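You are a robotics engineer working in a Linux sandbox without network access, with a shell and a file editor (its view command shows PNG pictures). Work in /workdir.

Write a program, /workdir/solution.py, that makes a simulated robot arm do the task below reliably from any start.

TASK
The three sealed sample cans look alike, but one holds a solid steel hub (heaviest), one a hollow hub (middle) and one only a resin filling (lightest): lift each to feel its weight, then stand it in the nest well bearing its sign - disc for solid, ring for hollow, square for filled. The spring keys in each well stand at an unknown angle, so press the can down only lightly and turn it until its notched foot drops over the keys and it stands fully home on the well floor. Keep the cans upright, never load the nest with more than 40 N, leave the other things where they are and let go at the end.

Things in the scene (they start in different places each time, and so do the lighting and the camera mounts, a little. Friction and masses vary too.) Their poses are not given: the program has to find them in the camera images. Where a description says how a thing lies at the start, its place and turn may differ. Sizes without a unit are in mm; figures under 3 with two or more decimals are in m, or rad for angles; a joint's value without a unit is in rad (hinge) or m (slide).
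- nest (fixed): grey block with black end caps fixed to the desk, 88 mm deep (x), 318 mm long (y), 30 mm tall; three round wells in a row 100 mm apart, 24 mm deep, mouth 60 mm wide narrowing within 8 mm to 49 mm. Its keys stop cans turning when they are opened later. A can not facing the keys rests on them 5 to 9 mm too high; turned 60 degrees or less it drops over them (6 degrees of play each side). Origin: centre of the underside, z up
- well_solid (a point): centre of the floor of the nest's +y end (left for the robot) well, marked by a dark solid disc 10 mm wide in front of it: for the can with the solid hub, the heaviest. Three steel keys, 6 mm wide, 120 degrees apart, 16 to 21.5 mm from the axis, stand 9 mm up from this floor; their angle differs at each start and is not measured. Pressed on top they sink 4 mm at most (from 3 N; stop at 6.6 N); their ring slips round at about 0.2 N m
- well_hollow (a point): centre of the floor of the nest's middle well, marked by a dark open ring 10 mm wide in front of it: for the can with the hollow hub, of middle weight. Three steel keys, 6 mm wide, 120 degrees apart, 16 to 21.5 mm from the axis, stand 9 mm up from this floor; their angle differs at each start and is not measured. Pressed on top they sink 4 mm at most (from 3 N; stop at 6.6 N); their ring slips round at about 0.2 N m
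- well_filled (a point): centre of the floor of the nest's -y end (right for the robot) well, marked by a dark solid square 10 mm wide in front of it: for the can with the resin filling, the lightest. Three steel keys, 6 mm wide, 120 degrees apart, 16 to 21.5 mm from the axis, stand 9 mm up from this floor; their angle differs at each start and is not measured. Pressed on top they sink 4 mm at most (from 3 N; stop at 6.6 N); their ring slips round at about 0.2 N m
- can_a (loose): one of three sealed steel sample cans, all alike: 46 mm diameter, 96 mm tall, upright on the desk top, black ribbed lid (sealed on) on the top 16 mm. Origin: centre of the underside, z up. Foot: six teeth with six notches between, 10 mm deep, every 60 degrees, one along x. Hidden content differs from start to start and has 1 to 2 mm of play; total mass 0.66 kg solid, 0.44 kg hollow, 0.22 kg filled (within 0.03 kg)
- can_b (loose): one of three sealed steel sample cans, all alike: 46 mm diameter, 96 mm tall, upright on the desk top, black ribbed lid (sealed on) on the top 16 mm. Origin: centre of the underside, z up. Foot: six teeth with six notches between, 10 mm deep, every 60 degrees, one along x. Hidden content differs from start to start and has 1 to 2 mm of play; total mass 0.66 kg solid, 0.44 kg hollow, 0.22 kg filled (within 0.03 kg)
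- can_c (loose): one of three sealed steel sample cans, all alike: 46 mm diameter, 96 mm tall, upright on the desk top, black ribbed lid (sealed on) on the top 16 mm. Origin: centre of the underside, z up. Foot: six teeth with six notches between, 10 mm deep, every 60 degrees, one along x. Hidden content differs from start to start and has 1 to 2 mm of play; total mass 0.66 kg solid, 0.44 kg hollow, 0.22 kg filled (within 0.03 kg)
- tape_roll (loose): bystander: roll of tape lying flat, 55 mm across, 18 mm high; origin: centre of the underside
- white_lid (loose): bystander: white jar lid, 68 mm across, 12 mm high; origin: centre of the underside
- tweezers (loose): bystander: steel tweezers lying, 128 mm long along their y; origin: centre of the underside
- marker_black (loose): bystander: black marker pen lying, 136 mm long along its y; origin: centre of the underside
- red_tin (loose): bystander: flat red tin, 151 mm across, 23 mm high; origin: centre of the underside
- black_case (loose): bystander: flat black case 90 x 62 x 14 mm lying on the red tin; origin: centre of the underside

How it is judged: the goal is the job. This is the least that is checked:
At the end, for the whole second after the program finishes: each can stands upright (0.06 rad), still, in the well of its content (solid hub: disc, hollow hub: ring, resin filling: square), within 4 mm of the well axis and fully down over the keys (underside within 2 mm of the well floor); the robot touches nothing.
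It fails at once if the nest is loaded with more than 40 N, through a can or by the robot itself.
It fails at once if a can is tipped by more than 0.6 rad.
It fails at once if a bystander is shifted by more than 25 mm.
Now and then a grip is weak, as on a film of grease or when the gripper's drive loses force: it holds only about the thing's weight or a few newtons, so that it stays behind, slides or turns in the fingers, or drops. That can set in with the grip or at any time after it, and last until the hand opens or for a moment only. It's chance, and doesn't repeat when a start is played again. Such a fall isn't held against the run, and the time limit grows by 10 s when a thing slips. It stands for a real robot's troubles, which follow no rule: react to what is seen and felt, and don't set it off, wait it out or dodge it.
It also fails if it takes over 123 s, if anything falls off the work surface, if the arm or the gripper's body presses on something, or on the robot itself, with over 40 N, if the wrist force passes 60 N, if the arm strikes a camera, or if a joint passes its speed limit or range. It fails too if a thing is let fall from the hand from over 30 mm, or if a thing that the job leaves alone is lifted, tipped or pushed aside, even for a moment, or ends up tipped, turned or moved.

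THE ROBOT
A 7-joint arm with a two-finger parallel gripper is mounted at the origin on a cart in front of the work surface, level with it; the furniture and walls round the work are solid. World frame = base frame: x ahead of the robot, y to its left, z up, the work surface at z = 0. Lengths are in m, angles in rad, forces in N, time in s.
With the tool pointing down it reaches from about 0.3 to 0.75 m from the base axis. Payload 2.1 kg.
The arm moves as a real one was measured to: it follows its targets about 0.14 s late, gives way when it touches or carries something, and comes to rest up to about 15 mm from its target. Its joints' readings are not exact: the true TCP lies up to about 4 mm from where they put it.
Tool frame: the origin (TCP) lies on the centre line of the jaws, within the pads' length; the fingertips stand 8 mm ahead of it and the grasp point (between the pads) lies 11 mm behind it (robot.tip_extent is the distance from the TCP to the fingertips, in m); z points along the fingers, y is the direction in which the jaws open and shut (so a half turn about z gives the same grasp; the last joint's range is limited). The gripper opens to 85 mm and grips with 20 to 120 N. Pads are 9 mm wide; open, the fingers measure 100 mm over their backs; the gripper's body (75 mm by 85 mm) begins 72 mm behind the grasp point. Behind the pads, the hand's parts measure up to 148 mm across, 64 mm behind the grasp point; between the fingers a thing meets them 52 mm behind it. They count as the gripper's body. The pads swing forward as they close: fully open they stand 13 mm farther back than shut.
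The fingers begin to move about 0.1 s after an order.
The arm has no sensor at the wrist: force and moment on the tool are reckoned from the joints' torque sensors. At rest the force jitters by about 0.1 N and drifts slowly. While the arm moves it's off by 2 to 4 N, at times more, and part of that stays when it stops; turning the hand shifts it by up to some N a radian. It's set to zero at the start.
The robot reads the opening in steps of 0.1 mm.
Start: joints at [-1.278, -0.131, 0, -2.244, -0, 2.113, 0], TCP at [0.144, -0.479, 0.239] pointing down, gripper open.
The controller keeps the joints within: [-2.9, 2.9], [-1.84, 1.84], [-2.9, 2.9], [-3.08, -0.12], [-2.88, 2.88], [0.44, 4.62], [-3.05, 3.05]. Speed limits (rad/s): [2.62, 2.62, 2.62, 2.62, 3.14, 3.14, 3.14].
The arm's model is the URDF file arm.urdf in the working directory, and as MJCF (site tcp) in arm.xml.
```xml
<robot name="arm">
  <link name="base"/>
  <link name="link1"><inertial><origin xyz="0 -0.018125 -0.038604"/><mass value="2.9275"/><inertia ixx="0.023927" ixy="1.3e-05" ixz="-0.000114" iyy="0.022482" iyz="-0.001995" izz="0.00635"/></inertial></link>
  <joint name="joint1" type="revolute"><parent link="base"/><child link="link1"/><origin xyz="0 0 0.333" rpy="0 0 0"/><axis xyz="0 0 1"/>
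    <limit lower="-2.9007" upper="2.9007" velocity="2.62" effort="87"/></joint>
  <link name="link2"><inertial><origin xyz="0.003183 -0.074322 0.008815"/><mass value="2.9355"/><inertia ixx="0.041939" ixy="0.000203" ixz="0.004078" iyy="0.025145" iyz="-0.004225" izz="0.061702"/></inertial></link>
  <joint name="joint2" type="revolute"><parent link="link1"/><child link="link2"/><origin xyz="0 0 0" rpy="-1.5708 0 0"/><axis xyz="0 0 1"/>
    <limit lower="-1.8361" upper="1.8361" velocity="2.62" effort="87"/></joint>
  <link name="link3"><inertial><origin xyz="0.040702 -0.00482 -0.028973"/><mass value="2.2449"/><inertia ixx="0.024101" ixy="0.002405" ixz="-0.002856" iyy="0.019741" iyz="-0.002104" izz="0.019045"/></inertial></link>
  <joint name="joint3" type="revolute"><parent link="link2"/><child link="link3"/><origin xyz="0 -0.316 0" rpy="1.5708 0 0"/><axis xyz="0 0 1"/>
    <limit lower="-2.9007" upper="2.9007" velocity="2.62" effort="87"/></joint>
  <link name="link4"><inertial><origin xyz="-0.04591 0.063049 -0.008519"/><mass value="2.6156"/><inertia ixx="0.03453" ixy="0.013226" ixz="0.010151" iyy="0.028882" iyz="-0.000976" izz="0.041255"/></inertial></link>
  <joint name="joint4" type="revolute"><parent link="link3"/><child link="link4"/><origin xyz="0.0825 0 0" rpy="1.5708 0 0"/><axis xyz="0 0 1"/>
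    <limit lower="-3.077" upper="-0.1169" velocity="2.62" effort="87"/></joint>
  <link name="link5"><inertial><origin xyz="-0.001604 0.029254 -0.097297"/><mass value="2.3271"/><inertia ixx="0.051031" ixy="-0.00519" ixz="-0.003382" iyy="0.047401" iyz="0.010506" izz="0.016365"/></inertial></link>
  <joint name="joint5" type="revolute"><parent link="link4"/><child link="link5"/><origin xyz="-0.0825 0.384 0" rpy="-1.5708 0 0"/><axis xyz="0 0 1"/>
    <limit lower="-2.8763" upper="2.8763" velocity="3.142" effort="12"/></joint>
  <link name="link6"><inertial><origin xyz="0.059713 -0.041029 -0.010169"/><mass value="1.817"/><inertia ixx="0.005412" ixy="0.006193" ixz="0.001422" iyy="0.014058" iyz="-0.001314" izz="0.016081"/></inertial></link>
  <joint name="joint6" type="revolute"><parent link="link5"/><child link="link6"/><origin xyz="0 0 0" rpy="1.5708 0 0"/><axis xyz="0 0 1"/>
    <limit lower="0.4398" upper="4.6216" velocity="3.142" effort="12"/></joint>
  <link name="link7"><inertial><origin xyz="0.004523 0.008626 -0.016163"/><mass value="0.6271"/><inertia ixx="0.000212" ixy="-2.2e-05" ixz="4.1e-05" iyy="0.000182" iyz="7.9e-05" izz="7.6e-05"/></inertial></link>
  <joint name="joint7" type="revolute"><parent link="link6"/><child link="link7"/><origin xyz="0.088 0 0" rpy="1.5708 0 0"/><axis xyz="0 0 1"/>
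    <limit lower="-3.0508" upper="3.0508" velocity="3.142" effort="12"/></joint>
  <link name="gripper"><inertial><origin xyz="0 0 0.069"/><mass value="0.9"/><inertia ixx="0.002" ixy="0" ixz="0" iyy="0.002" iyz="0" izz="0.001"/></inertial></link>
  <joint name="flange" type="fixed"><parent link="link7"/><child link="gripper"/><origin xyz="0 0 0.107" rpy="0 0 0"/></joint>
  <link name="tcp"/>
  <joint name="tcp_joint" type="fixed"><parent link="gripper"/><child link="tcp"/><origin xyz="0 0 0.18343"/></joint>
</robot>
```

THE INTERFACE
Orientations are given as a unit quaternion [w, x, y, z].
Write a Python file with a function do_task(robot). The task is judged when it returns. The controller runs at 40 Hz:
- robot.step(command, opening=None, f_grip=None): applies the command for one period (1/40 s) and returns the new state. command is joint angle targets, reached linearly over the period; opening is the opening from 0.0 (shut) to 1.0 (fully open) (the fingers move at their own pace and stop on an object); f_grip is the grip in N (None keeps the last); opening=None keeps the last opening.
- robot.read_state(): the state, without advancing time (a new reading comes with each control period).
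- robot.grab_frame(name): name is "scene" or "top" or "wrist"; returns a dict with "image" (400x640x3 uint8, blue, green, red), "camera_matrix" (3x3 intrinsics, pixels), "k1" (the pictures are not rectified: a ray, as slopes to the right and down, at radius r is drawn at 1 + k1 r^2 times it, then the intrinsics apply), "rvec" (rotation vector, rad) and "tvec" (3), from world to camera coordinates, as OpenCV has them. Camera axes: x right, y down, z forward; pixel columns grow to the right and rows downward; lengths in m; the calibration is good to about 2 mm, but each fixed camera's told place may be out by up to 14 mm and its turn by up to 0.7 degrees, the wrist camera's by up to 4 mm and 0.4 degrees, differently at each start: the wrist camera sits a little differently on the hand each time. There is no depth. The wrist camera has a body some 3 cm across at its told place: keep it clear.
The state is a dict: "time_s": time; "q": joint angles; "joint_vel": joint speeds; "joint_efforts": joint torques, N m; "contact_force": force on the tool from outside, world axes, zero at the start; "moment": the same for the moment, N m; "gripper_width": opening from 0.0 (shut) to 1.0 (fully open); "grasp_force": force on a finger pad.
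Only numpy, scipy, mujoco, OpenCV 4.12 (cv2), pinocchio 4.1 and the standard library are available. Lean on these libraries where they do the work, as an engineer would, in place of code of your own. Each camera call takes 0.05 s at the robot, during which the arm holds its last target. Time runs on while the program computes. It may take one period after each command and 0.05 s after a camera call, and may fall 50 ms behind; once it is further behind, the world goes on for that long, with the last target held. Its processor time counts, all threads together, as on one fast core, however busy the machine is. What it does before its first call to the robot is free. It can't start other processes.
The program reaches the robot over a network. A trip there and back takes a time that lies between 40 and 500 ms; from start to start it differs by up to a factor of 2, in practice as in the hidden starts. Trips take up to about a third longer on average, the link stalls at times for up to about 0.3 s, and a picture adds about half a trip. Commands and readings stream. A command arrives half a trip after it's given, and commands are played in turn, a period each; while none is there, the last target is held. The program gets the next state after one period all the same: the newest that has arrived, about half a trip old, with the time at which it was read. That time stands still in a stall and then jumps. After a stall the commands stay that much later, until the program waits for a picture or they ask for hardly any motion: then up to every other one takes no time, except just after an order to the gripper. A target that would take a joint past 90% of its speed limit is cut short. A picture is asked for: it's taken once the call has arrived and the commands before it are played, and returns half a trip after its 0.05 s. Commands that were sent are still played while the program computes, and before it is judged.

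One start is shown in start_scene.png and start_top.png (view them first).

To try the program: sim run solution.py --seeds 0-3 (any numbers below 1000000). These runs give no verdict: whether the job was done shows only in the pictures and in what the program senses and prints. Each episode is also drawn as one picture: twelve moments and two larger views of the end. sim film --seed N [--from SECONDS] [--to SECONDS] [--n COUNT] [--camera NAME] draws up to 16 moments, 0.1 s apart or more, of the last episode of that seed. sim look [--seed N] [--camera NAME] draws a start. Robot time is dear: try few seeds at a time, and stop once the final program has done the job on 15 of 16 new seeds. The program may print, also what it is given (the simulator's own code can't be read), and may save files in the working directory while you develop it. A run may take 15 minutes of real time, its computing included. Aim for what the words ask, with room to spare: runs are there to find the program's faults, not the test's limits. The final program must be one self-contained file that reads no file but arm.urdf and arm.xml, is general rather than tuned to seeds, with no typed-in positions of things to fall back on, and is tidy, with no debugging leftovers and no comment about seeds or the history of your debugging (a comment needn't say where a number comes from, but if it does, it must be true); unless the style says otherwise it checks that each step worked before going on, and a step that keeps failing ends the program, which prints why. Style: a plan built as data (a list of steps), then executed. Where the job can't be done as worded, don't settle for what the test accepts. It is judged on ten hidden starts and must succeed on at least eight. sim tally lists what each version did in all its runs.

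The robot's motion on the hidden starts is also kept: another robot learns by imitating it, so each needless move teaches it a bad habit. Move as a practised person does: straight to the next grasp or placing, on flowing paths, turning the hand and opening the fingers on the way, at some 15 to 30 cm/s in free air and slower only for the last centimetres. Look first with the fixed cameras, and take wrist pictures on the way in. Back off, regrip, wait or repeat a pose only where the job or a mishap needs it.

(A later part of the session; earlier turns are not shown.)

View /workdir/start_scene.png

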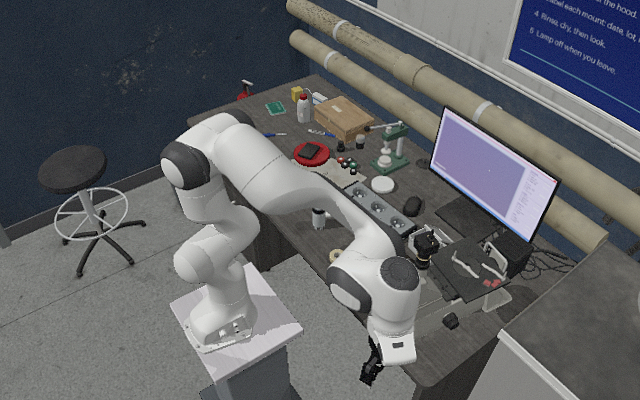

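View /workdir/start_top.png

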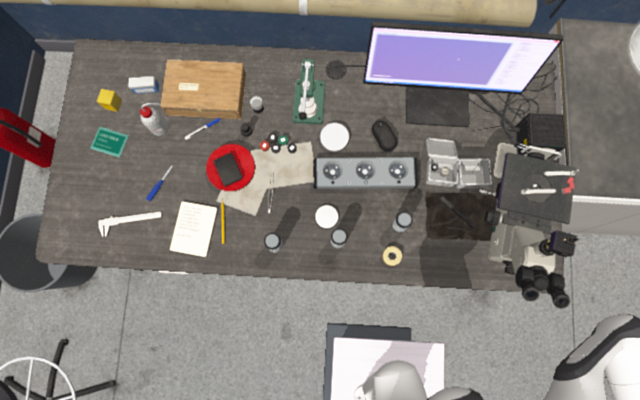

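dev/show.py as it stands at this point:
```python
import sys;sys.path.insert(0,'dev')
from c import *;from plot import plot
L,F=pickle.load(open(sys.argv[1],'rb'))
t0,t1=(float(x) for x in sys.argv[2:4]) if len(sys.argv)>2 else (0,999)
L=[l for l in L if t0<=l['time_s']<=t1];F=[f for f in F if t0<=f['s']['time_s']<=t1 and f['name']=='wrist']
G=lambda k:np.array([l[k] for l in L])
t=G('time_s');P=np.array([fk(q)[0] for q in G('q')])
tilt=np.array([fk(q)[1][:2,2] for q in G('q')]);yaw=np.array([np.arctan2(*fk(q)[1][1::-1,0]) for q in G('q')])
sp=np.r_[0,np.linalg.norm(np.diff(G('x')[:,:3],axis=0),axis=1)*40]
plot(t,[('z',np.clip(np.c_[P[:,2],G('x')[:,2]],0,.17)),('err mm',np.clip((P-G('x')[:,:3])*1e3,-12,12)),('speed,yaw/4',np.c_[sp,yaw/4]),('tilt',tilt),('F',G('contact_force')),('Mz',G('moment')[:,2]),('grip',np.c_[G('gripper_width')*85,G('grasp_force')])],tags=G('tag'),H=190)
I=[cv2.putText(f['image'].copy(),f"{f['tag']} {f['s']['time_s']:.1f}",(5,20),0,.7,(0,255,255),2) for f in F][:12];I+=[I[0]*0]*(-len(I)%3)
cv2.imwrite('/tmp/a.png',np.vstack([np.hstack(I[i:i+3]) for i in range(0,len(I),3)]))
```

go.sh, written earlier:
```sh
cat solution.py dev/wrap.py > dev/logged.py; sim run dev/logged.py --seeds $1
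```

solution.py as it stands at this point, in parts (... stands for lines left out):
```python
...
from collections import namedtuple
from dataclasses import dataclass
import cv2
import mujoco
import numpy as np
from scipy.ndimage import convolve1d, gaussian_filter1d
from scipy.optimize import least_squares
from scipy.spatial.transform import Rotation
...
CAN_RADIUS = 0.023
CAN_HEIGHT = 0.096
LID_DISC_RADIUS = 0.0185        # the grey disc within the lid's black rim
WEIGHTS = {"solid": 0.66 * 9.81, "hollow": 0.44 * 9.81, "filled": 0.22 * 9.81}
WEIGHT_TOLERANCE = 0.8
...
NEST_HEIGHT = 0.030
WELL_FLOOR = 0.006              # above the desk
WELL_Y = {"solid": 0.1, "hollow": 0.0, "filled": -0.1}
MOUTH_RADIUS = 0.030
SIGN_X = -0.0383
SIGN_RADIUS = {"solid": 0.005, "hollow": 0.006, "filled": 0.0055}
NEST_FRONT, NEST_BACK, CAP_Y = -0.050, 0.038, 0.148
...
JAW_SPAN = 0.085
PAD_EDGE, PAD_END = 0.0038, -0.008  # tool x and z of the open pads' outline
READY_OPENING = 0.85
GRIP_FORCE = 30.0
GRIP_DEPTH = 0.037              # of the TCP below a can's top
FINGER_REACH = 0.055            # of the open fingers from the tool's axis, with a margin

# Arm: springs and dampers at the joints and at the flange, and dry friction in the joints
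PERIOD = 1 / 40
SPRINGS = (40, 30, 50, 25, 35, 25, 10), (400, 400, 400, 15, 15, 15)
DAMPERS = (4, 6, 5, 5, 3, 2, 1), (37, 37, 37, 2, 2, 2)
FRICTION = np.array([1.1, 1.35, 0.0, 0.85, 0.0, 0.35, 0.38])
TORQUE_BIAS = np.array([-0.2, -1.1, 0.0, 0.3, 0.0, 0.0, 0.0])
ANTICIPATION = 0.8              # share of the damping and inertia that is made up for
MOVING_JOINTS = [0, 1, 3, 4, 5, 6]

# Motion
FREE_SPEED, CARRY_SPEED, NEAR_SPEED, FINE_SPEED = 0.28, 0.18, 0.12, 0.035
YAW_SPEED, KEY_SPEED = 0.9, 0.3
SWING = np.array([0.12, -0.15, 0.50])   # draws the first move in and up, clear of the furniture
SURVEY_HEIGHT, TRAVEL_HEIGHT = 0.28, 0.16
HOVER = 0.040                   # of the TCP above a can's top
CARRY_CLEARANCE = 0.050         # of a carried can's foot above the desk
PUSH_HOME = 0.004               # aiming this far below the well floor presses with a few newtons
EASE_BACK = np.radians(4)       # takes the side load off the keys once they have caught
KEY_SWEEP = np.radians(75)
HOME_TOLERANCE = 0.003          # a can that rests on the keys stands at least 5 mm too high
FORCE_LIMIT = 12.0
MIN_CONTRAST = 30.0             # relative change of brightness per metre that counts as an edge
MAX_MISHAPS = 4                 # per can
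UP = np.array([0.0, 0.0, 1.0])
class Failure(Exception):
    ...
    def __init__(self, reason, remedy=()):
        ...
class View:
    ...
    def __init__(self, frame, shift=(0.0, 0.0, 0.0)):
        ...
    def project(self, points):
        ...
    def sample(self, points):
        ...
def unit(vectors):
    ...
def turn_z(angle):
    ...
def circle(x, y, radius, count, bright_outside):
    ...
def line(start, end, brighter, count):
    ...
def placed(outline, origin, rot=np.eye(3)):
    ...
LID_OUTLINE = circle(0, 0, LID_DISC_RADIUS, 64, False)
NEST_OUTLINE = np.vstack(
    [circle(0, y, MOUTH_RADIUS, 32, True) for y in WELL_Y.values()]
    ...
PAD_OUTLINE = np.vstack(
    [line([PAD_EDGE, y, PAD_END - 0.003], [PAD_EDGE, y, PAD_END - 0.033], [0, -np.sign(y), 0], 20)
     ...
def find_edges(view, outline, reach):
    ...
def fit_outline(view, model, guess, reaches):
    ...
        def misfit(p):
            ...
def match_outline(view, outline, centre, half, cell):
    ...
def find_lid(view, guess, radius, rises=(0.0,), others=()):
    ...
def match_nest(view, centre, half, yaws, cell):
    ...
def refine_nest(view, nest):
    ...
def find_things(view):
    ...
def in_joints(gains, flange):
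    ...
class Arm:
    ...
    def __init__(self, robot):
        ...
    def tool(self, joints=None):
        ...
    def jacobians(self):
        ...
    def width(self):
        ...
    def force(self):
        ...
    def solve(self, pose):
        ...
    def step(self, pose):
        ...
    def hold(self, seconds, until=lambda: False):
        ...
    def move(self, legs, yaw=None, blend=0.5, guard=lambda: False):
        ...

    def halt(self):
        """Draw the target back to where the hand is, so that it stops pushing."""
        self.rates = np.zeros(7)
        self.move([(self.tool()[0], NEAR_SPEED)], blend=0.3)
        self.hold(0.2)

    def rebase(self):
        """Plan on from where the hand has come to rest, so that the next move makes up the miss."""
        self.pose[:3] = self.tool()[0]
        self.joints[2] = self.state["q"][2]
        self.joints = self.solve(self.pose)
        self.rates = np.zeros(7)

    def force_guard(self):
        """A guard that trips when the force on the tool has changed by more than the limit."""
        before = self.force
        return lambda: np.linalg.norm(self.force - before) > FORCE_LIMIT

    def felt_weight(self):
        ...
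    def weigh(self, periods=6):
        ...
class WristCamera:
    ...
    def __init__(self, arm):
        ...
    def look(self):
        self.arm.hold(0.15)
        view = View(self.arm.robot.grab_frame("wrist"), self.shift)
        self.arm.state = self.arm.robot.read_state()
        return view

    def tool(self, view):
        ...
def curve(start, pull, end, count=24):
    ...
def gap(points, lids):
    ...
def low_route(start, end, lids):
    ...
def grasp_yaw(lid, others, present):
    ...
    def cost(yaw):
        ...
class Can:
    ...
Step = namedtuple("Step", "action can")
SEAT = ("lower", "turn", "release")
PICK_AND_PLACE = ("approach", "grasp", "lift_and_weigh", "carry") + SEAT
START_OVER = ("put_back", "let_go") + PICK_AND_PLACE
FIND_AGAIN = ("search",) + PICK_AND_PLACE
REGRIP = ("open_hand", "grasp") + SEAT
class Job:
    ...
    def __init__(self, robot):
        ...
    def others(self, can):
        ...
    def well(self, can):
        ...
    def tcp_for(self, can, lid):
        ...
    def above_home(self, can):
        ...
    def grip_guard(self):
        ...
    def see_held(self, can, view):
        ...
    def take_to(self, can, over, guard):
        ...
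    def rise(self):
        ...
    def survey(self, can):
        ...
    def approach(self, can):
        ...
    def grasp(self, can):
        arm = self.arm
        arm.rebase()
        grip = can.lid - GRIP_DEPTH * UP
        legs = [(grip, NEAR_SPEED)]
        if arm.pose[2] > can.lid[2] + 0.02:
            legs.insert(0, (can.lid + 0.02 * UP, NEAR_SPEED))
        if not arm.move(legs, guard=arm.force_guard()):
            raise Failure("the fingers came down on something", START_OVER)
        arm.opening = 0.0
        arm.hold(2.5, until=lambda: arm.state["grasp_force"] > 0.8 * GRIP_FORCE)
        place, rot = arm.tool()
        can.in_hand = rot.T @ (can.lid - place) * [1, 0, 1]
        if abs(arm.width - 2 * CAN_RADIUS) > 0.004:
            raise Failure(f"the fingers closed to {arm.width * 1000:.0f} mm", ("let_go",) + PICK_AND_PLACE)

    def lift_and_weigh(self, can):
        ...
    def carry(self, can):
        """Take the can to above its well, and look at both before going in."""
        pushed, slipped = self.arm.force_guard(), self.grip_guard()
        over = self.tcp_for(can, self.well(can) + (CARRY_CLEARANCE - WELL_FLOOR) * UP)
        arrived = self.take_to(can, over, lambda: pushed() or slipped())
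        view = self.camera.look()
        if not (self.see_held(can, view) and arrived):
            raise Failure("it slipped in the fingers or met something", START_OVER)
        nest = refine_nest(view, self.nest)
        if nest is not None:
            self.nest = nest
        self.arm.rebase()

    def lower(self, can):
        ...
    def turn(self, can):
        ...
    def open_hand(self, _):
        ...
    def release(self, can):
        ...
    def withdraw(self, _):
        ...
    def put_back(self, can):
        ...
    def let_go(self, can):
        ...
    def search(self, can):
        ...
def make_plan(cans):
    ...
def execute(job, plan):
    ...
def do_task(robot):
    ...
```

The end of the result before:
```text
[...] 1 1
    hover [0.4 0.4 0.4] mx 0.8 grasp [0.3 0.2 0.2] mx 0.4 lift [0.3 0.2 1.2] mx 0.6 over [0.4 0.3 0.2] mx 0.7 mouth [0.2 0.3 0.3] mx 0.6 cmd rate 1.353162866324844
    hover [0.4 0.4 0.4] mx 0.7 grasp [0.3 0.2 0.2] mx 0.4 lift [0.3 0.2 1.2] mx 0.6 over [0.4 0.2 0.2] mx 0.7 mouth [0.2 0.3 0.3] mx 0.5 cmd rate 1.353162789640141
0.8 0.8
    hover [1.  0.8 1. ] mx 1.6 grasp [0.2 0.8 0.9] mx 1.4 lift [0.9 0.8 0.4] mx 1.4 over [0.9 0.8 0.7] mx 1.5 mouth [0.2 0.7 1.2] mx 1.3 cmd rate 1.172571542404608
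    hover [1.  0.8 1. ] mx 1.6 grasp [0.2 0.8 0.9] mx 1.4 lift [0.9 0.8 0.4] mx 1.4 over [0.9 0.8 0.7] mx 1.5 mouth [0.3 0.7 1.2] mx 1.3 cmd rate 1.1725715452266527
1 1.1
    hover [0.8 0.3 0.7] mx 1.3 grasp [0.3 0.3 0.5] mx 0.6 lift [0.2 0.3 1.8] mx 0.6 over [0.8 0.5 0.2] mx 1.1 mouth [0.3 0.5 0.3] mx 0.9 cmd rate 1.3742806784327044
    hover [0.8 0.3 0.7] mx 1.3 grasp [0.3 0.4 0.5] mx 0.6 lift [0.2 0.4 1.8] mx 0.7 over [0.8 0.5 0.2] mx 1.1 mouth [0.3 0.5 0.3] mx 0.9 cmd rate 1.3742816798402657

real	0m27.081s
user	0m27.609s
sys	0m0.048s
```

```bash
cd /workdir; python - <<'E'
s=open('solution.py').read()
i=s.index('    def rebase');j=s.index('    def force_guard');s=s[:i]+s[j:]
s=s.replace('        self.arm.rebase()\n','').replace('        arm.rebase()\n','').replace('ANTICIPATION = 0.8 ','ANTICIPATION = 0.9 ').replace('self.arm.hold(0.15)\n        view','self.arm.hold(0.1)\n        view')
open('solution.py','w').write(s)
E
sh dev/go.sh 2-5
```

```text
seed 2: ran (50.3 s, 0.32 s of it while the program computed)
  peaks (forces smoothed over 0.04 s; joint_speed as a share of its limit): {'wrist_N': 8.05, 'joint_speed': 0.38}
  printed:
      [5.0] survey err[-0.9  1.  -1. ] yaw0.00 nest[ 618.   104.8   35.2 -197.5] shift[-1.6 -1.6 -2.1]
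      [6.9] approach err[-0.  1.  0.] yaw0.00 lid[451.3 -46.3  98.7]
      [8.8] grasp err[1.1 0.4 0.7] yaw0.00 inhand[ -1.    0.  -36.3] w44.8
    can 1 weighs 0.42 kg: hollow
      [10.4] lift_and_weigh err[0.1 0.3 1. ] yaw0.00 inhand[  0.1  -0.  -36. ] w44.8
      [12.9] carry err[-0.7  0.9 -1.4] yaw0.00 inhand[  0.3   0.1 -35.7] w44.8 nest[ 618.6  101.7   32.8 -194.5]
      [14.6] lower err[0.4 0.7 7.1] yaw0.00 above7.1 F-5.1
      [16.6] turn err[0.8 0.3 4.6] yaw0.38 above0.6 F-3.3
    can 1 stands home in the hollow well
      [17.8] release err[ 0.   0.1 -1.2] yaw0.38 lid[619.5  99.8 105.1] off[ 0.8 -1.8  0.3]
      [20.2] approach err[ 0.6  0.4 -0.2] yaw0.38 lid[460.6 117.4  98.9]
      [22.1] grasp err[1.  0.2 0.4] yaw0.38 inhand[ -1.   -0.  -36.6] w44.8
    can 2 weighs 0.21 kg: filled
      [23.7] lift_and_weigh err[2.1 0.3 5. ] yaw0.38 inhand[ -0.3   0.  -36.5] w44.8
      [25.9] carry err[-0.4  0.8 -1. ] yaw0.38 inhand[ -0.1   0.  -36.2] w44.8 nest[ 619.4  101.7   33.4 -194.8]
      [27.6] lower err[0.6 0.7 7. ] yaw0.38 above7.0 F-5.2
      [30.6] turn err[ 1.1 -0.3  4.2] yaw-0.33 above0.2 F-4.2
    can 2 stands home in the filled well
      [32.2] release err[-0.1 -0.3 -0.9] yaw-0.33 lid[601.9   2.2 104.8] off[ 1.8 -1.4 -0.1]
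      [35.2] approach err[ 0.2 -0.6 -1. ] yaw-0.33 lid[504.2 319.2  99.2]
      [37.0] grasp err[ 0.9 -0.2 -0.7] yaw-0.33 inhand[ -0.9   0.  -37.7] w44.8
    can 3 weighs 0.67 kg: solid
      [38.8] lift_and_weigh err[-0.5 -1.1 -5.1] yaw-0.33 inhand[  0.4   0.2 -37. ] w44.7
      [40.9] carry err[-0.  -1.  -1.1] yaw-0.33 inhand[  0.4   0.2 -37. ] w44.7 nest[ 617.8  101.6   33.2 -193.2]
      [42.6] lower err[ 0.9 -1.1  7. ] yaw-0.33 above7.0 F-4.8
      [46.0] turn err[ 0.6 -0.3  4.2] yaw0.47 above0.2 F-5.0
    can 3 stands home in the solid well
      [47.4] release err[ 0.2 -0.5 -1.5] yaw0.47 lid[637.7 198.9 105.3] off[ 0.6 -0.8  0.1]
    Done: all three cans stand home.
    data/r_4173051236.pkl
seed 3: ran (42.07 s, 0.31 s of it while the program computed)
  peaks (forces smoothed over 0.04 s; joint_speed as a share of its limit): {'wrist_N': 7.93, 'joint_speed': 0.35}
  printed:
      [4.5] survey err[-0.9  0.9 -1. ] yaw0.00 nest[609.7 155.9  34.5  22.1] shift[-1.1  0.6  1.1]
      [6.3] approach err[ 0.1  1.  -0.2] yaw0.00 lid[464.7 -24.8  98.3]
      [8.1] grasp err[0.7 1.  0.7] yaw0.00 inhand[ -0.7   0.  -36.3] w44.8
    can 1 weighs 0.20 kg: filled
      [9.6] lift_and_weigh err[2.  0.4 5.2] yaw0.00 inhand[ -0.3   0.  -36.3] w44.7
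      [11.5] carry err[-0.6  1.  -1.1] yaw0.00 inhand[ -0.1   0.1 -35.9] w44.7 nest[611.  153.4  32.4  25.2]
      [13.2] lower err[1.9 1.  7.4] yaw0.00 above7.4 F-4.4
      [14.8] turn err[ 0.9 -0.2  4.8] yaw0.27 above0.8 F-2.7
    can 1 stands home in the filled well
      [15.7] release err[ 0.  -0.3 -1.2] yaw0.27 lid[614.2  53.  104.9] off[ 0.6 -0.4  0.6]
      [17.8] approach err[ 0.6  0.4 -0.5] yaw0.27 lid[489.9 130.7  98.5]
      [19.5] grasp err[0.7 0.2 0. ] yaw0.27 inhand[ -0.8  -0.  -37. ] w44.8
    can 2 weighs 0.65 kg: solid
      [21.0] lift_and_weigh err[-0.8 -0.6 -2.8] yaw0.27 inhand[ -0.2   0.1 -36.6] w44.7
      [22.9] carry err[-0.5  0.1 -1.5] yaw0.27 inhand[ -0.2   0.  -36.6] w44.7 nest[609.8 152.9  33.6  26.8]
      [24.6] lower err[0.5 0.4 7.3] yaw0.27 above7.3 F-4.8
      [28.1] turn err[0.7 0.1 4.7] yaw-0.53 above0.7 F-2.7
    can 2 stands home in the solid well
      [28.9] release err[0.5 0.  0.7] yaw-0.53 lid[608.1 253.  105.2] off[1.  0.2 0.7]
      [31.2] approach err[ 1.3  0.  -1.4] yaw-0.53 lid[459.  356.2  98.8]
      [32.9] grasp err[ 1.4 -0.4 -0.4] yaw-0.53 inhand[ -1.4   0.  -37.4] w44.8
    can 3 weighs 0.44 kg: hollow
      [34.3] lift_and_weigh err[ 1.1 -0.7  0.8] yaw-0.53 inhand[ -0.5   0.1 -37.3] w44.8
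      [36.7] carry err[-0.2 -0.7 -1.1] yaw-0.53 inhand[ -0.5   0.1 -37.2] w44.8 nest[610.1 152.8  33.   25.1]
      [38.4] lower err[ 0.7 -0.4  0.3] yaw-0.53 above0.3 F-1.4
      [38.4] turn err[ 0.7 -0.4  0.3] yaw-0.53 above0.3 F-1.4
    can 3 stands home in the hollow well
      [39.3] release err[ 0.9 -0.4 -0.6] yaw-0.53 lid[610.8 152.5 105. ] off[ 0.8 -0.3  0.3]
    Done: all three cans stand home.
    data/r_4157979362.pkl
seed 4: ran (43.65 s, 0.32 s of it while the program computed)
  peaks (forces smoothed over 0.04 s; joint_speed as a share of its limit): {'wrist_N': 7.45, 'joint_speed': 0.37}
  printed:
      [5.0] survey err[-1.2  0.5 -0.9] yaw0.00 nest[ 617.    98.4   32.8 -195.1] shift[-1.1  2.2 -3.3]
      [6.8] approach err[0.  0.8 0.1] yaw0.00 lid[4.519e+02 3.000e-01 9.780e+01]
      [8.5] grasp err[0.7 0.8 0.6] yaw0.00 inhand[ -0.7   0.  -36.4] w44.8
    can 1 weighs 0.20 kg: filled
      [10.0] lift_and_weigh err[2.1 0.4 5.2] yaw0.00 inhand[ -0.1   0.  -36.8] w44.8
      [11.9] carry err[-0.6  0.9 -1.1] yaw0.00 inhand[ -0.    0.1 -36.5] w44.8 nest[ 619.1   94.7   32.5 -192.9]
      [13.6] lower err[0.7 1.2 0.9] yaw0.00 above0.9 F-3.0
      [13.6] turn err[0.7 1.2 0.9] yaw0.00 above0.9 F-3.0
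    can 1 stands home in the filled well
      [14.6] release err[ 0.3  1.2 -0.3] yaw0.00 lid[600.4  -3.7 104.5] off[ 0.5 -0.2  0.7]
      [17.0] approach err[ 0.8  0.5 -0.9] yaw0.00 lid[465.5 175.   97.9]
      [18.8] grasp err[0.7 0.3 0.1] yaw0.00 inhand[ -0.7   0.  -36.9] w44.8
    can 2 weighs 0.42 kg: hollow
      [20.3] lift_and_weigh err[ 0.7 -0.1  1.3] yaw0.00 inhand[  0.3   0.2 -37. ] w44.7
      [22.4] carry err[-0.5 -0.  -1.3] yaw0.00 inhand[  0.3   0.2 -36.8] w44.7 nest[ 618.8   94.4   32.7 -191.8]
      [24.1] lower err[0.6 0.3 7.4] yaw0.00 above7.4 F-4.8
      [27.8] turn err[0.1 0.2 5. ] yaw0.89 above1.0 F-1.2
    can 2 stands home in the hollow well
      [28.8] release err[-0.3  0.2 -1.2] yaw0.89 lid[619.8  93.8 104.7] off[ 1.  -0.6  0.8]
      [31.8] approach err[ 0.5 -0.8 -0.9] yaw0.60 lid[405.1 396.5  98.5]
      [33.5] grasp err[ 1.3 -0.1 -0.2] yaw0.60 inhand[ -1.   -0.  -37.2] w44.8
    can 3 weighs 0.67 kg: solid
      [35.1] lift_and_weigh err[-0.  -1.5 -4.3] yaw0.60 inhand[ -0.1   0.3 -36.5] w44.8
      [38.1] carry err[ 0.   0.1 -1. ] yaw0.60 inhand[ -0.2   0.2 -36.7] w44.8 nest[ 618.8   94.5   33.  -190. ]
      [39.8] lower err[0.7 0.2 0.6] yaw0.60 above0.6 F-1.1
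      [39.8] turn err[0.7 0.2 0.6] yaw0.60 above0.6 F-1.1
    can 3 stands home in the solid well
      [40.8] release err[ 1.3  0.3 -0.5] yaw0.60 lid[638.  192.9 104.9] off[0.3 0.2 0.4]
    Done: all three cans stand home.
    data/r_4162910589.pkl
seed 5: ran (47.55 s, 0.37 s of it while the program computed)
  peaks (forces smoothed over 0.04 s; joint_speed as a share of its limit): {'wrist_N': 7.8, 'joint_speed': 0.36}
  printed:
      [4.8] survey err[-1.3  0.7 -0.8] yaw0.00 nest[ 588.4  132.5   34.8 -112.6] shift[-1.9  4.2 -1.8]
      [6.8] approach err[-0.1  0.7  0.1] yaw0.00 lid[421.  -26.9  98.3]
      [8.6] grasp err[0.8 0.7 0.9] yaw0.00 inhand[ -0.7   0.  -36.1] w44.8
    can 1 weighs 0.21 kg: filled
      [10.1] lift_and_weigh err[2.  0.2 5. ] yaw0.00 inhand[  0.2   0.1 -29.8] w44.4
      [12.2] carry err[-0.6  1.1 -0.8] yaw0.00 inhand[  0.3   0.1 -29.4] w44.4 nest[ 590.1  129.3   33.2 -110.1]
      [13.9] lower err[1.  1.  7.2] yaw0.00 above7.2 F-5.1
      [16.6] turn err[ 1.4 -0.   4.9] yaw0.59 above0.9 F-4.6
    can 1 stands home in the filled well
      [17.8] release err[ 0.1 -0.1 -0.8] yaw0.59 lid[580.3  29.4 104.9] off[ 1.2 -0.5  0.6]
      [20.3] approach err[ 0.5 -0.1 -0. ] yaw0.59 lid[389.8 171.   98.6]
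      [22.2] grasp err[1.2 0.1 1.1] yaw0.59 inhand[ -1.1  -0.  -36. ] w44.8
    can 2 weighs 0.64 kg: solid
      [23.8] lift_and_weigh err[-0.9 -0.9 -2.1] yaw0.59 inhand[ -0.2   0.1 -35.2] w44.7
      [26.1] carry err[-0.3  0.  -1.5] yaw0.59 inhand[ -0.3   0.  -27.6] w44.3 nest[ 588.3  128.8   33.3 -107.5]
      [27.7] lower err[0.9 0.2 7.5] yaw0.59 above7.5 F-5.0
      [30.8] turn err[ 1.  -0.5  4.7] yaw-0.11 above0.7 F-3.1
    can 2 stands home in the solid well
      [31.9] release err[ 0.4 -0.6 -1.1] yaw-0.11 lid[600.2 227.8 105.1] off[ 1.2 -0.3  0.5]
      [34.6] approach err[ 1.2 -0.7 -0.3] yaw-0.11 lid[379.6 383.4  99.1]
      [36.3] grasp err[ 1.5 -0.4 -0.1] yaw-0.11 inhand[ -1.5  -0.  -37.1] w44.8
    can 3 weighs 0.42 kg: hollow
      [38.1] lift_and_weigh err[ 1.1 -0.8  0.9] yaw-0.11 inhand[ -0.1   0.2 -36.4] w44.8
      [41.0] carry err[-0.2 -0.8 -1. ] yaw-0.11 inhand[ -0.2   0.1 -36.4] w44.8 nest[ 589.2  128.9   32.9 -109.2]
      [42.7] lower err[ 1.  -0.5  5.1] yaw-0.11 above5.1 F-3.6
      [43.6] turn err[ 0.8 -0.5  3.9] yaw-0.05 above-0.1 F-2.3
    can 3 stands home in the hollow well
      [44.7] release err[ 0.4 -0.7 -1. ] yaw-0.05 lid[590.2 128.2 104.9] off[ 1.  -0.8 -0.2]
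    Done: all three cans stand home.
    data/r_4173172826.pkl
seed 2 drawn, picture: /workdir/pics/film_11_2.png
seed 3 drawn, picture: /workdir/pics/film_11_3.png
seed 4 drawn, picture: /workdir/pics/film_11_4.png
seed 5 drawn, picture: /workdir/pics/film_11_5.png
4 run
```

```bash
cd /workdir; sh dev/go.sh 6-11 > /tmp/o.txt; grep -v '^      \[' /tmp/o.txt | grep -v 'stands home in'; grep -E 'lift_and_weigh err|carry err' /tmp/o.txt | awk -F'inhand' '{print $2}' | cut -c1-28 | paste - - - - - -
```

```text
seed 6: ran (49.61 s, 0.32 s of it while the program computed)
  peaks (forces smoothed over 0.04 s; joint_speed as a share of its limit): {'wrist_N': 7.76, 'joint_speed': 0.42}
  printed:
    can 1 weighs 0.63 kg: solid
    can 2 weighs 0.20 kg: filled
    can 3 weighs 0.44 kg: hollow
    Done: all three cans stand home.
    data/r_4280865591.pkl
seed 7: ran (43.69 s, 0.35 s of it while the program computed)
  peaks (forces smoothed over 0.04 s; joint_speed as a share of its limit): {'wrist_N': 7.61, 'joint_speed': 0.38}
  printed:
    can 1 weighs 0.41 kg: hollow
    can 2 weighs 0.21 kg: filled
    can 3 weighs 0.62 kg: solid
    Done: all three cans stand home.
    data/r_4272493463.pkl
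seed 8: ran (43.34 s, 0.31 s of it while the program computed)
  peaks (forces smoothed over 0.04 s; joint_speed as a share of its limit): {'wrist_N': 7.6, 'joint_speed': 0.38}
  printed:
    can 1 weighs 0.42 kg: hollow
    can 2 weighs 0.62 kg: solid
    can 3 weighs 0.19 kg: filled
    Done: all three cans stand home.
    data/r_4267103105.pkl
seed 9: ran (47.94 s, 0.31 s of it while the program computed)
  peaks (forces smoothed over 0.04 s; joint_speed as a share of its limit): {'wrist_N': 7.79, 'joint_speed': 0.4}
  printed:
    can 1 weighs 0.20 kg: filled
    can 2 weighs 0.63 kg: solid
    can 3 weighs 0.42 kg: hollow
    Done: all three cans stand home.
    data/r_4279183904.pkl
seed 10: ran (44.86 s, 0.33 s of it while the program computed)
  peaks (forces smoothed over 0.04 s; joint_speed as a share of its limit): {'wrist_N': 7.95, 'joint_speed': 0.35}
  printed:
    can 1 weighs 0.43 kg: hollow
    can 2 weighs 0.65 kg: solid
    can 3 weighs 0.20 kg: filled
    Done: all three cans stand home.
    data/r_4338025890.pkl
seed 11: ran (54.32 s, 0.32 s of it while the program computed)
  peaks (forces smoothed over 0.04 s; joint_speed as a share of its limit): {'wrist_N': 7.63, 'joint_speed': 0.36}
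  printed:
    can 1 weighs 0.20 kg: filled
    lift_and_weigh, can 2: it slipped in the fingers; trying again
    can 2 weighs 0.44 kg: hollow
    can 3 weighs 0.63 kg: solid
    Done: all three cans stand home.
    data/r_4363897392.pkl
seed 6 drawn, picture: /workdir/pics/film_17_6.png
seed 7 drawn, picture: /workdir/pics/film_17_7.png
seed 8 drawn, picture: /workdir/pics/film_17_8.png
seed 9 drawn, picture: /workdir/pics/film_17_9.png
seed 10 drawn, picture: /workdir/pics/film_17_10.png
seed 11 drawn, picture: /workdir/pics/film_17_11.png
6 run
[ -0.2   0.  -35.8] w44.7	[ -0.3   0.  -35.9] w44.7 ne	[ -0.8   0.  -36.1] w44.7	[ -0.7   0.  -35.8] w44.7 ne	[ -0.2   0.2 -36.7] w44.7	[ -0.3   0.2 -36.7] w44.7 ne
[ -0.4   0.3 -32.6] w44.6	[ -0.4   0.3 -32.4] w44.6 ne	[ -0.2   0.2 -37. ] w44.8	[ -0.    0.2 -36.6] w44.8 ne	[ -0.2   0.3 -36.9] w44.8	[ -0.3   0.2 -37.1] w44.8 ne
[ -0.1  -0.  -36.2] w44.8	[ -0.    0.1 -36. ] w44.8 ne	[  0.1   0.1 -35.9] w44.7	[  0.    0.1 -36. ] w44.7 ne	[ -0.2   0.1 -36.6] w44.7	[ -0.1   0.1 -36.4] w44.7 ne
[  0.3  -0.  -36.2] w44.8	[  0.5   0.2 -32.2] w44.6 ne	[  0.3   0.1 -35.8] w44.7	[  0.3   0.1 -35.8] w44.7 ne	[  0.5   0.2 -37.2] w44.7	[  0.5   0.2 -37.1] w44.7 ne
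[ -0.   -0.  -36.3] w44.8	[  0.    0.  -36.1] w44.8 ne	[  0.6   0.1 -36. ] w44.7	[  0.6   0.1 -36. ] w44.7 ne	[  0.2   0.1 -36.7] w44.8	[  0.3   0.1 -36.6] w44.8 ne
[ -0.3  -0.  -36.7] w44.8	[ -0.1   0.  -36.4] w44.8 ne	[-3.6 -1.2 21.3] w0.0	[ -0.2   0.2 -36.1] w44.7	[ -0.2   0.1 -36. ] w44.7 ne	[  0.2   0.2 -36.9] w44.7
[  0.1   0.2 -37. ] w44.7 ne
```

```bash
cd /workdir; sed -n '/^seed 11: ran/,$p' /tmp/o.txt | sed -n 12,26p; python dev/show.py data/r_4363897392.pkl 18 40
```

View /tmp/p.png

View /tmp/a.png

```text
    can 1 stands home in the filled well
      [17.5] release err[-0.2  0.5 -1. ] yaw0.56 lid[594.9  -3.  104.9] off[ 1.  -1.7 -0.1]
      [20.0] approach err[ 0.7  0.2 -0.6] yaw0.56 lid[456.7 174.3  99. ]
      [21.9] grasp err[1.  0.1 0.2] yaw0.56 inhand[ -0.9  -0.  -36.8] w44.8
      [23.3] lift_and_weigh err[3.9 0.1 8.2] yaw0.56 inhand[-3.6 -1.2 21.3] w0.0
    lift_and_weigh, can 2: it slipped in the fingers; trying again
      [23.6] put_back err[3.8 0.1 8.1] yaw0.56
      [25.2] let_go err[  0.5  -1.2 -12.4] yaw0.56
      [26.3] approach err[ 0.2 -0.5 -0.7] yaw0.56 lid[456.9 174.1  98.9]
      [28.1] grasp err[ 1.2 -0.7  0.2] yaw0.56 inhand[ -0.7  -0.  -36.8] w44.8
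    can 2 weighs 0.44 kg: hollow
      [29.6] lift_and_weigh err[ 0.9 -0.9  1.2] yaw0.56 inhand[ -0.2   0.2 -36.1] w44.7
      [31.8] carry err[-0.4 -0.  -1.1] yaw0.56 inhand[ -0.2   0.1 -36. ] w44.7 nest[ 614.9   96.4   32.9 -219.1]
      [33.5] lower err[ 0.7 -0.   7. ] yaw0.56 above7.0 F-4.9
      [35.5] turn err[ 1.  -0.7  5.3] yaw0.19 above1.3 F-1.1
```

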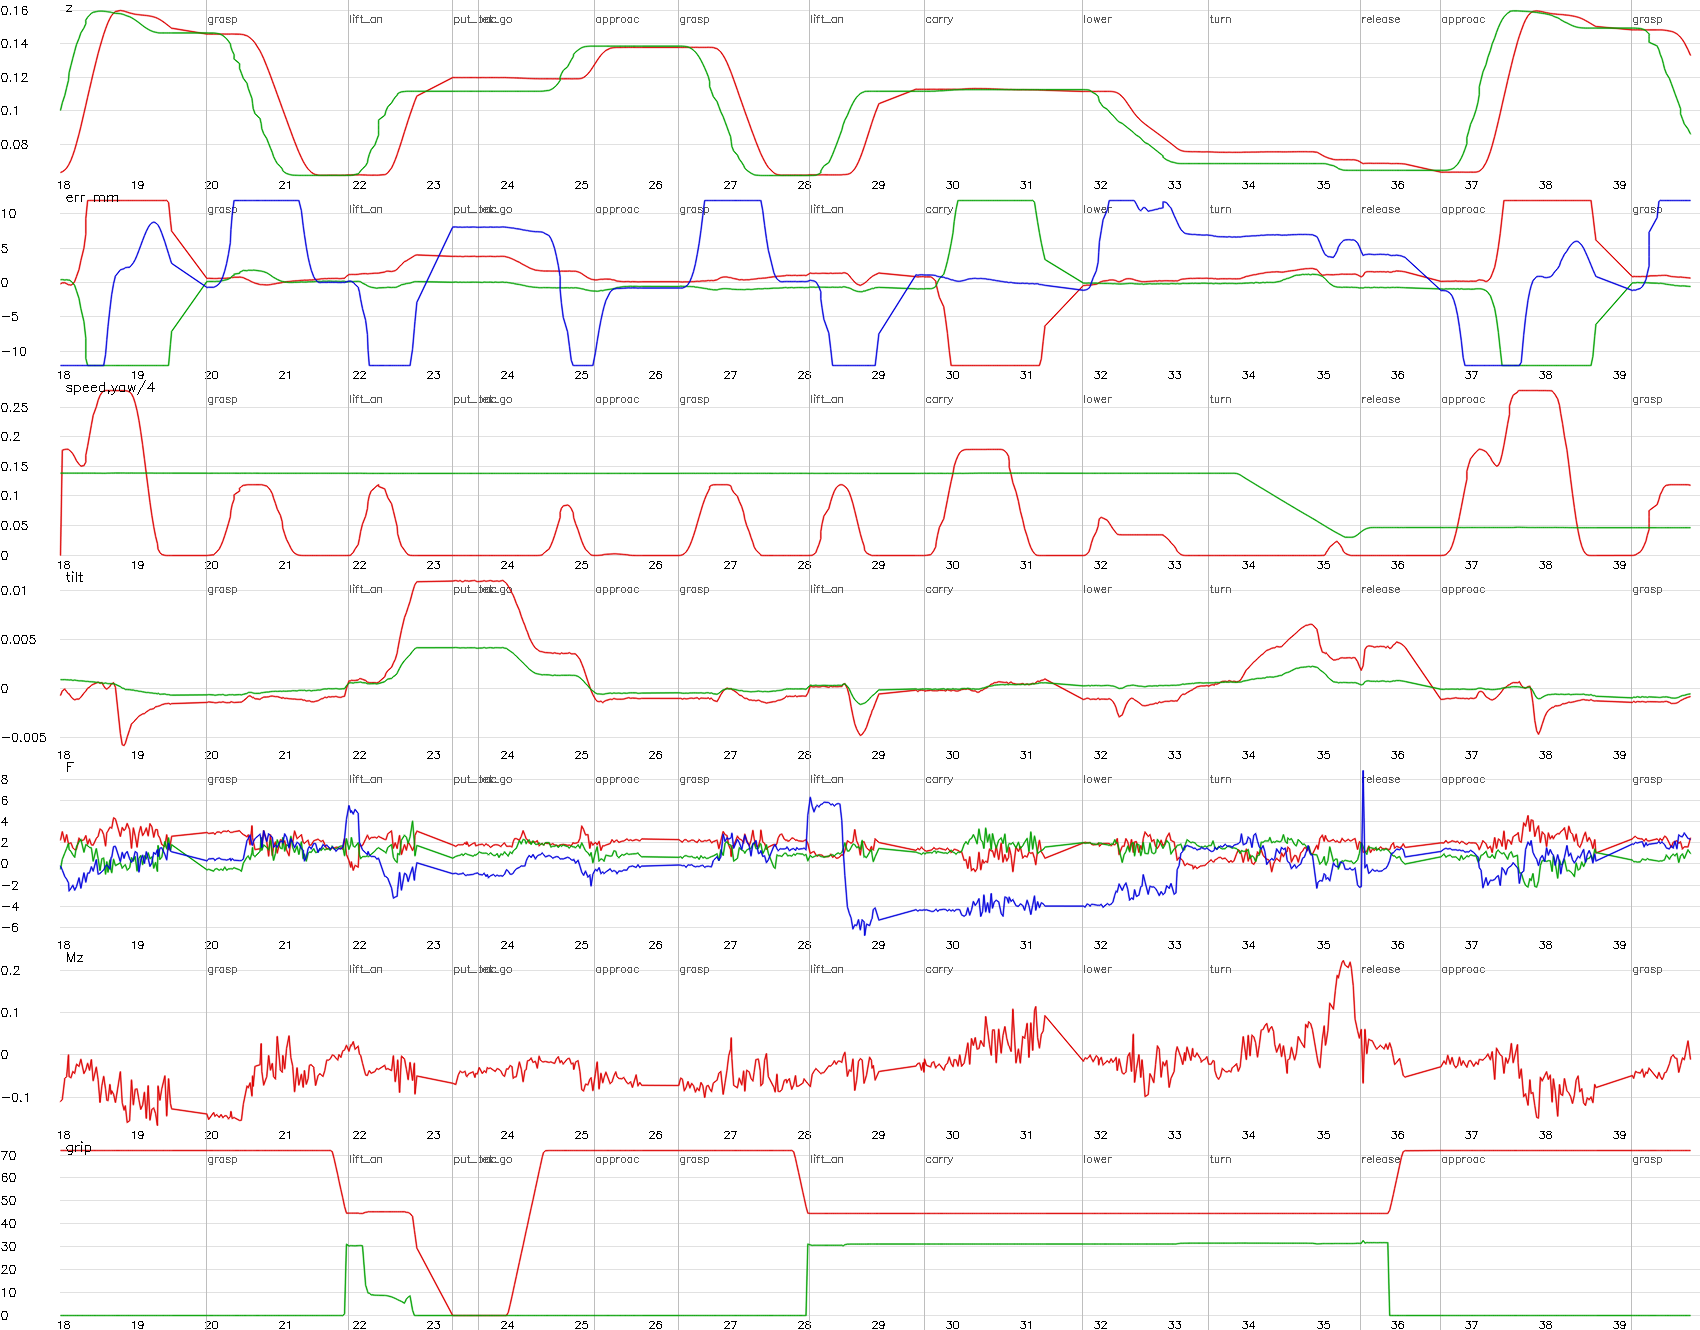

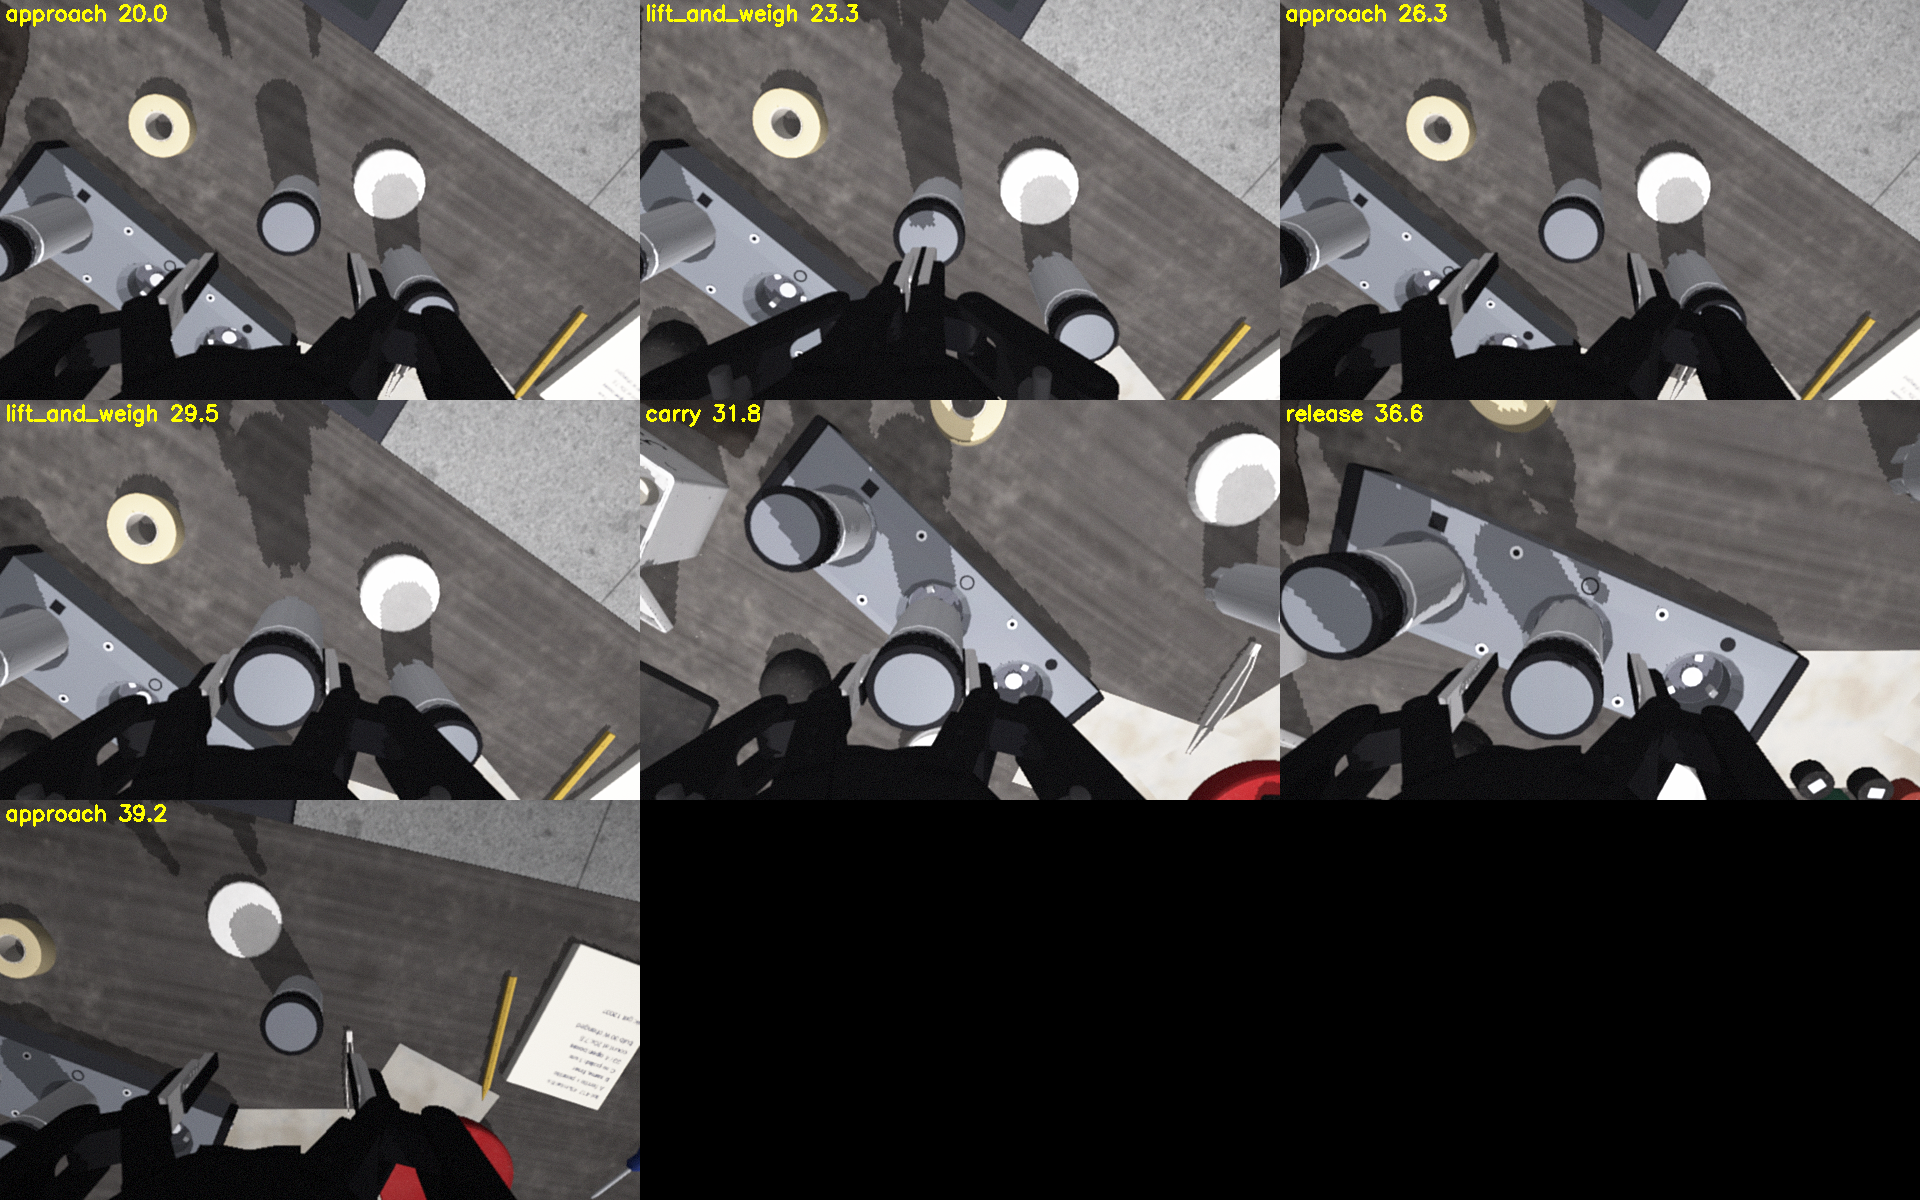

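```bash
cd /workdir; cat > /tmp/t9.py <<'E'
import sys,glob,pickle;sys.path.insert(0,'.')
import numpy as np
for fn in sorted(glob.glob('data/r_4*')):
    L,F=pickle.load(open(fn,'rb'));o=[]
    for i,l in enumerate(L[1:],1):
        if l['tag'] in('lift_and_weigh','carry','lower','turn') and (l['grasp_force']<27 or abs(l['gripper_width']-L[i-1]['gripper_width'])*85>.15):o.append('%s %.2f f%.0f w%.1f'%(l['tag'][:4],l['time_s'],l['grasp_force'],l['gripper_width']*85))
    print(fn,o[:30])
E
python /tmp/t9.py; grep -E 'release' /tmp/o.txt | sed 's/.*off//' | paste - - - - - -; grep -E 'lower' /tmp/o.txt | sed 's/.*above//' | paste - - - - - -
```

```text
data/r_4157979362.pkl []
data/r_4162910589.pkl []
data/r_4173051236.pkl []
data/r_4173172826.pkl ['lift 9.97 f36 w44.4', 'carr 25.57 f39 w44.3']
data/r_4267103105.pkl []
data/r_4272493463.pkl ['lift 8.96 f34 w44.6']
data/r_4279183904.pkl ['carr 11.44 f16 w45.2', 'carr 11.47 f13 w45.2', 'carr 11.50 f35 w44.6', 'lowe 40.32 f21 w45.0', 'lowe 40.33 f20 w45.0', 'lowe 40.33 f20 w45.0', 'lowe 40.38 f19 w45.0', 'lowe 40.41 f19 w45.0', 'lowe 40.43 f19 w45.0', 'lowe 40.45 f19 w45.0', 'lowe 40.48 f19 w45.0', 'lowe 40.48 f19 w45.0', 'lowe 40.51 f19 w45.0', 'lowe 40.53 f19 w45.0', 'lowe 40.58 f19 w45.0', 'lowe 40.61 f19 w45.0', 'lowe 40.63 f19 w45.0', 'turn 40.67 f19 w45.0', 'turn 40.68 f19 w45.0', 'turn 40.71 f19 w45.0', 'turn 40.73 f19 w45.0', 'turn 40.76 f19 w45.0', 'turn 40.78 f19 w45.0', 'turn 40.81 f19 w45.0', 'turn 40.83 f19 w45.0', 'turn 40.84 f19 w45.0', 'turn 40.87 f19 w45.0', 'turn 40.92 f19 w45.0', 'turn 40.92 f19 w45.0', 'turn 40.93 f19 w45.0']
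data/r_4280865591.pkl []
data/r_4338025890.pkl []
data/r_4363897392.pkl ['lift 22.12 f13 w45.2', 'lift 22.14 f11 w45.3', 'lift 22.15 f10 w45.4', 'lift 22.17 f10 w45.4', 'lift 22.19 f9 w45.4', 'lift 22.24 f9 w45.4', 'lift 22.27 f9 w45.4', 'lift 22.29 f9 w45.4', 'lift 22.29 f9 w45.4', 'lift 22.29 f9 w45.4', 'lift 22.29 f9 w45.4', 'lift 22.38 f9 w45.4', 'lift 22.39 f9 w45.4', 'lift 22.42 f9 w45.4', 'lift 22.47 f8 w45.4', 'lift 22.49 f8 w45.4', 'lift 22.52 f7 w45.4', 'lift 22.54 f7 w45.4', 'lift 22.55 f7 w45.4', 'lift 22.57 f7 w45.4', 'lift 22.60 f6 w45.4', 'lift 22.64 f5 w45.4', 'lift 22.67 f7 w45.2', 'lift 22.69 f8 w45.0', 'lift 22.72 f9 w44.7', 'lift 22.75 f2 w43.4', 'lift 22.77 f0 w37.4', 'lift 22.78 f0 w35.5', 'lift 22.81 f0 w29.5']
[ 0.9 -0.9  0.5]	[ 1.2 -1.2  0.4]	[ 0.3 -0.1  0.4]	[-0.5  0.2  0.9]	[ 0.9 -0.9 -0.1]	[ 1.1 -0.7  0.3]
[ 0.8 -1.7  0.5]	[ 0.6 -1.2  0.9]	[ 1.1 -1.   0.3]	[ 0.9 -0.6  0.6]	[ 0.9 -0.4  0.9]	[ 1.  -0.1  0.1]
[ 0.8 -0.6  0.5]	[ 0.2 -0.5  0.6]	[ 1.2 -0.6  0. ]	[ 1.  -1.7 -0.1]	[ 1.6 -1.  -0.1]	[ 0.7 -0.8  0.4]
7.5 F-4.4	7.1 F-4.6	6.9 F-4.5	0.6 F-2.7	6.9 F-4.4	7.3 F-4.8
7.1 F-4.7	1.3 F-3.5	7.1 F-4.6	7.1 F-4.4	7.4 F-4.7	7.8 F-5.0
4.6 F-3.3	0.7 F-3.8	6.6 F-5.3	7.5 F-5.3	7.0 F-4.9	7.7 F-5.3
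```

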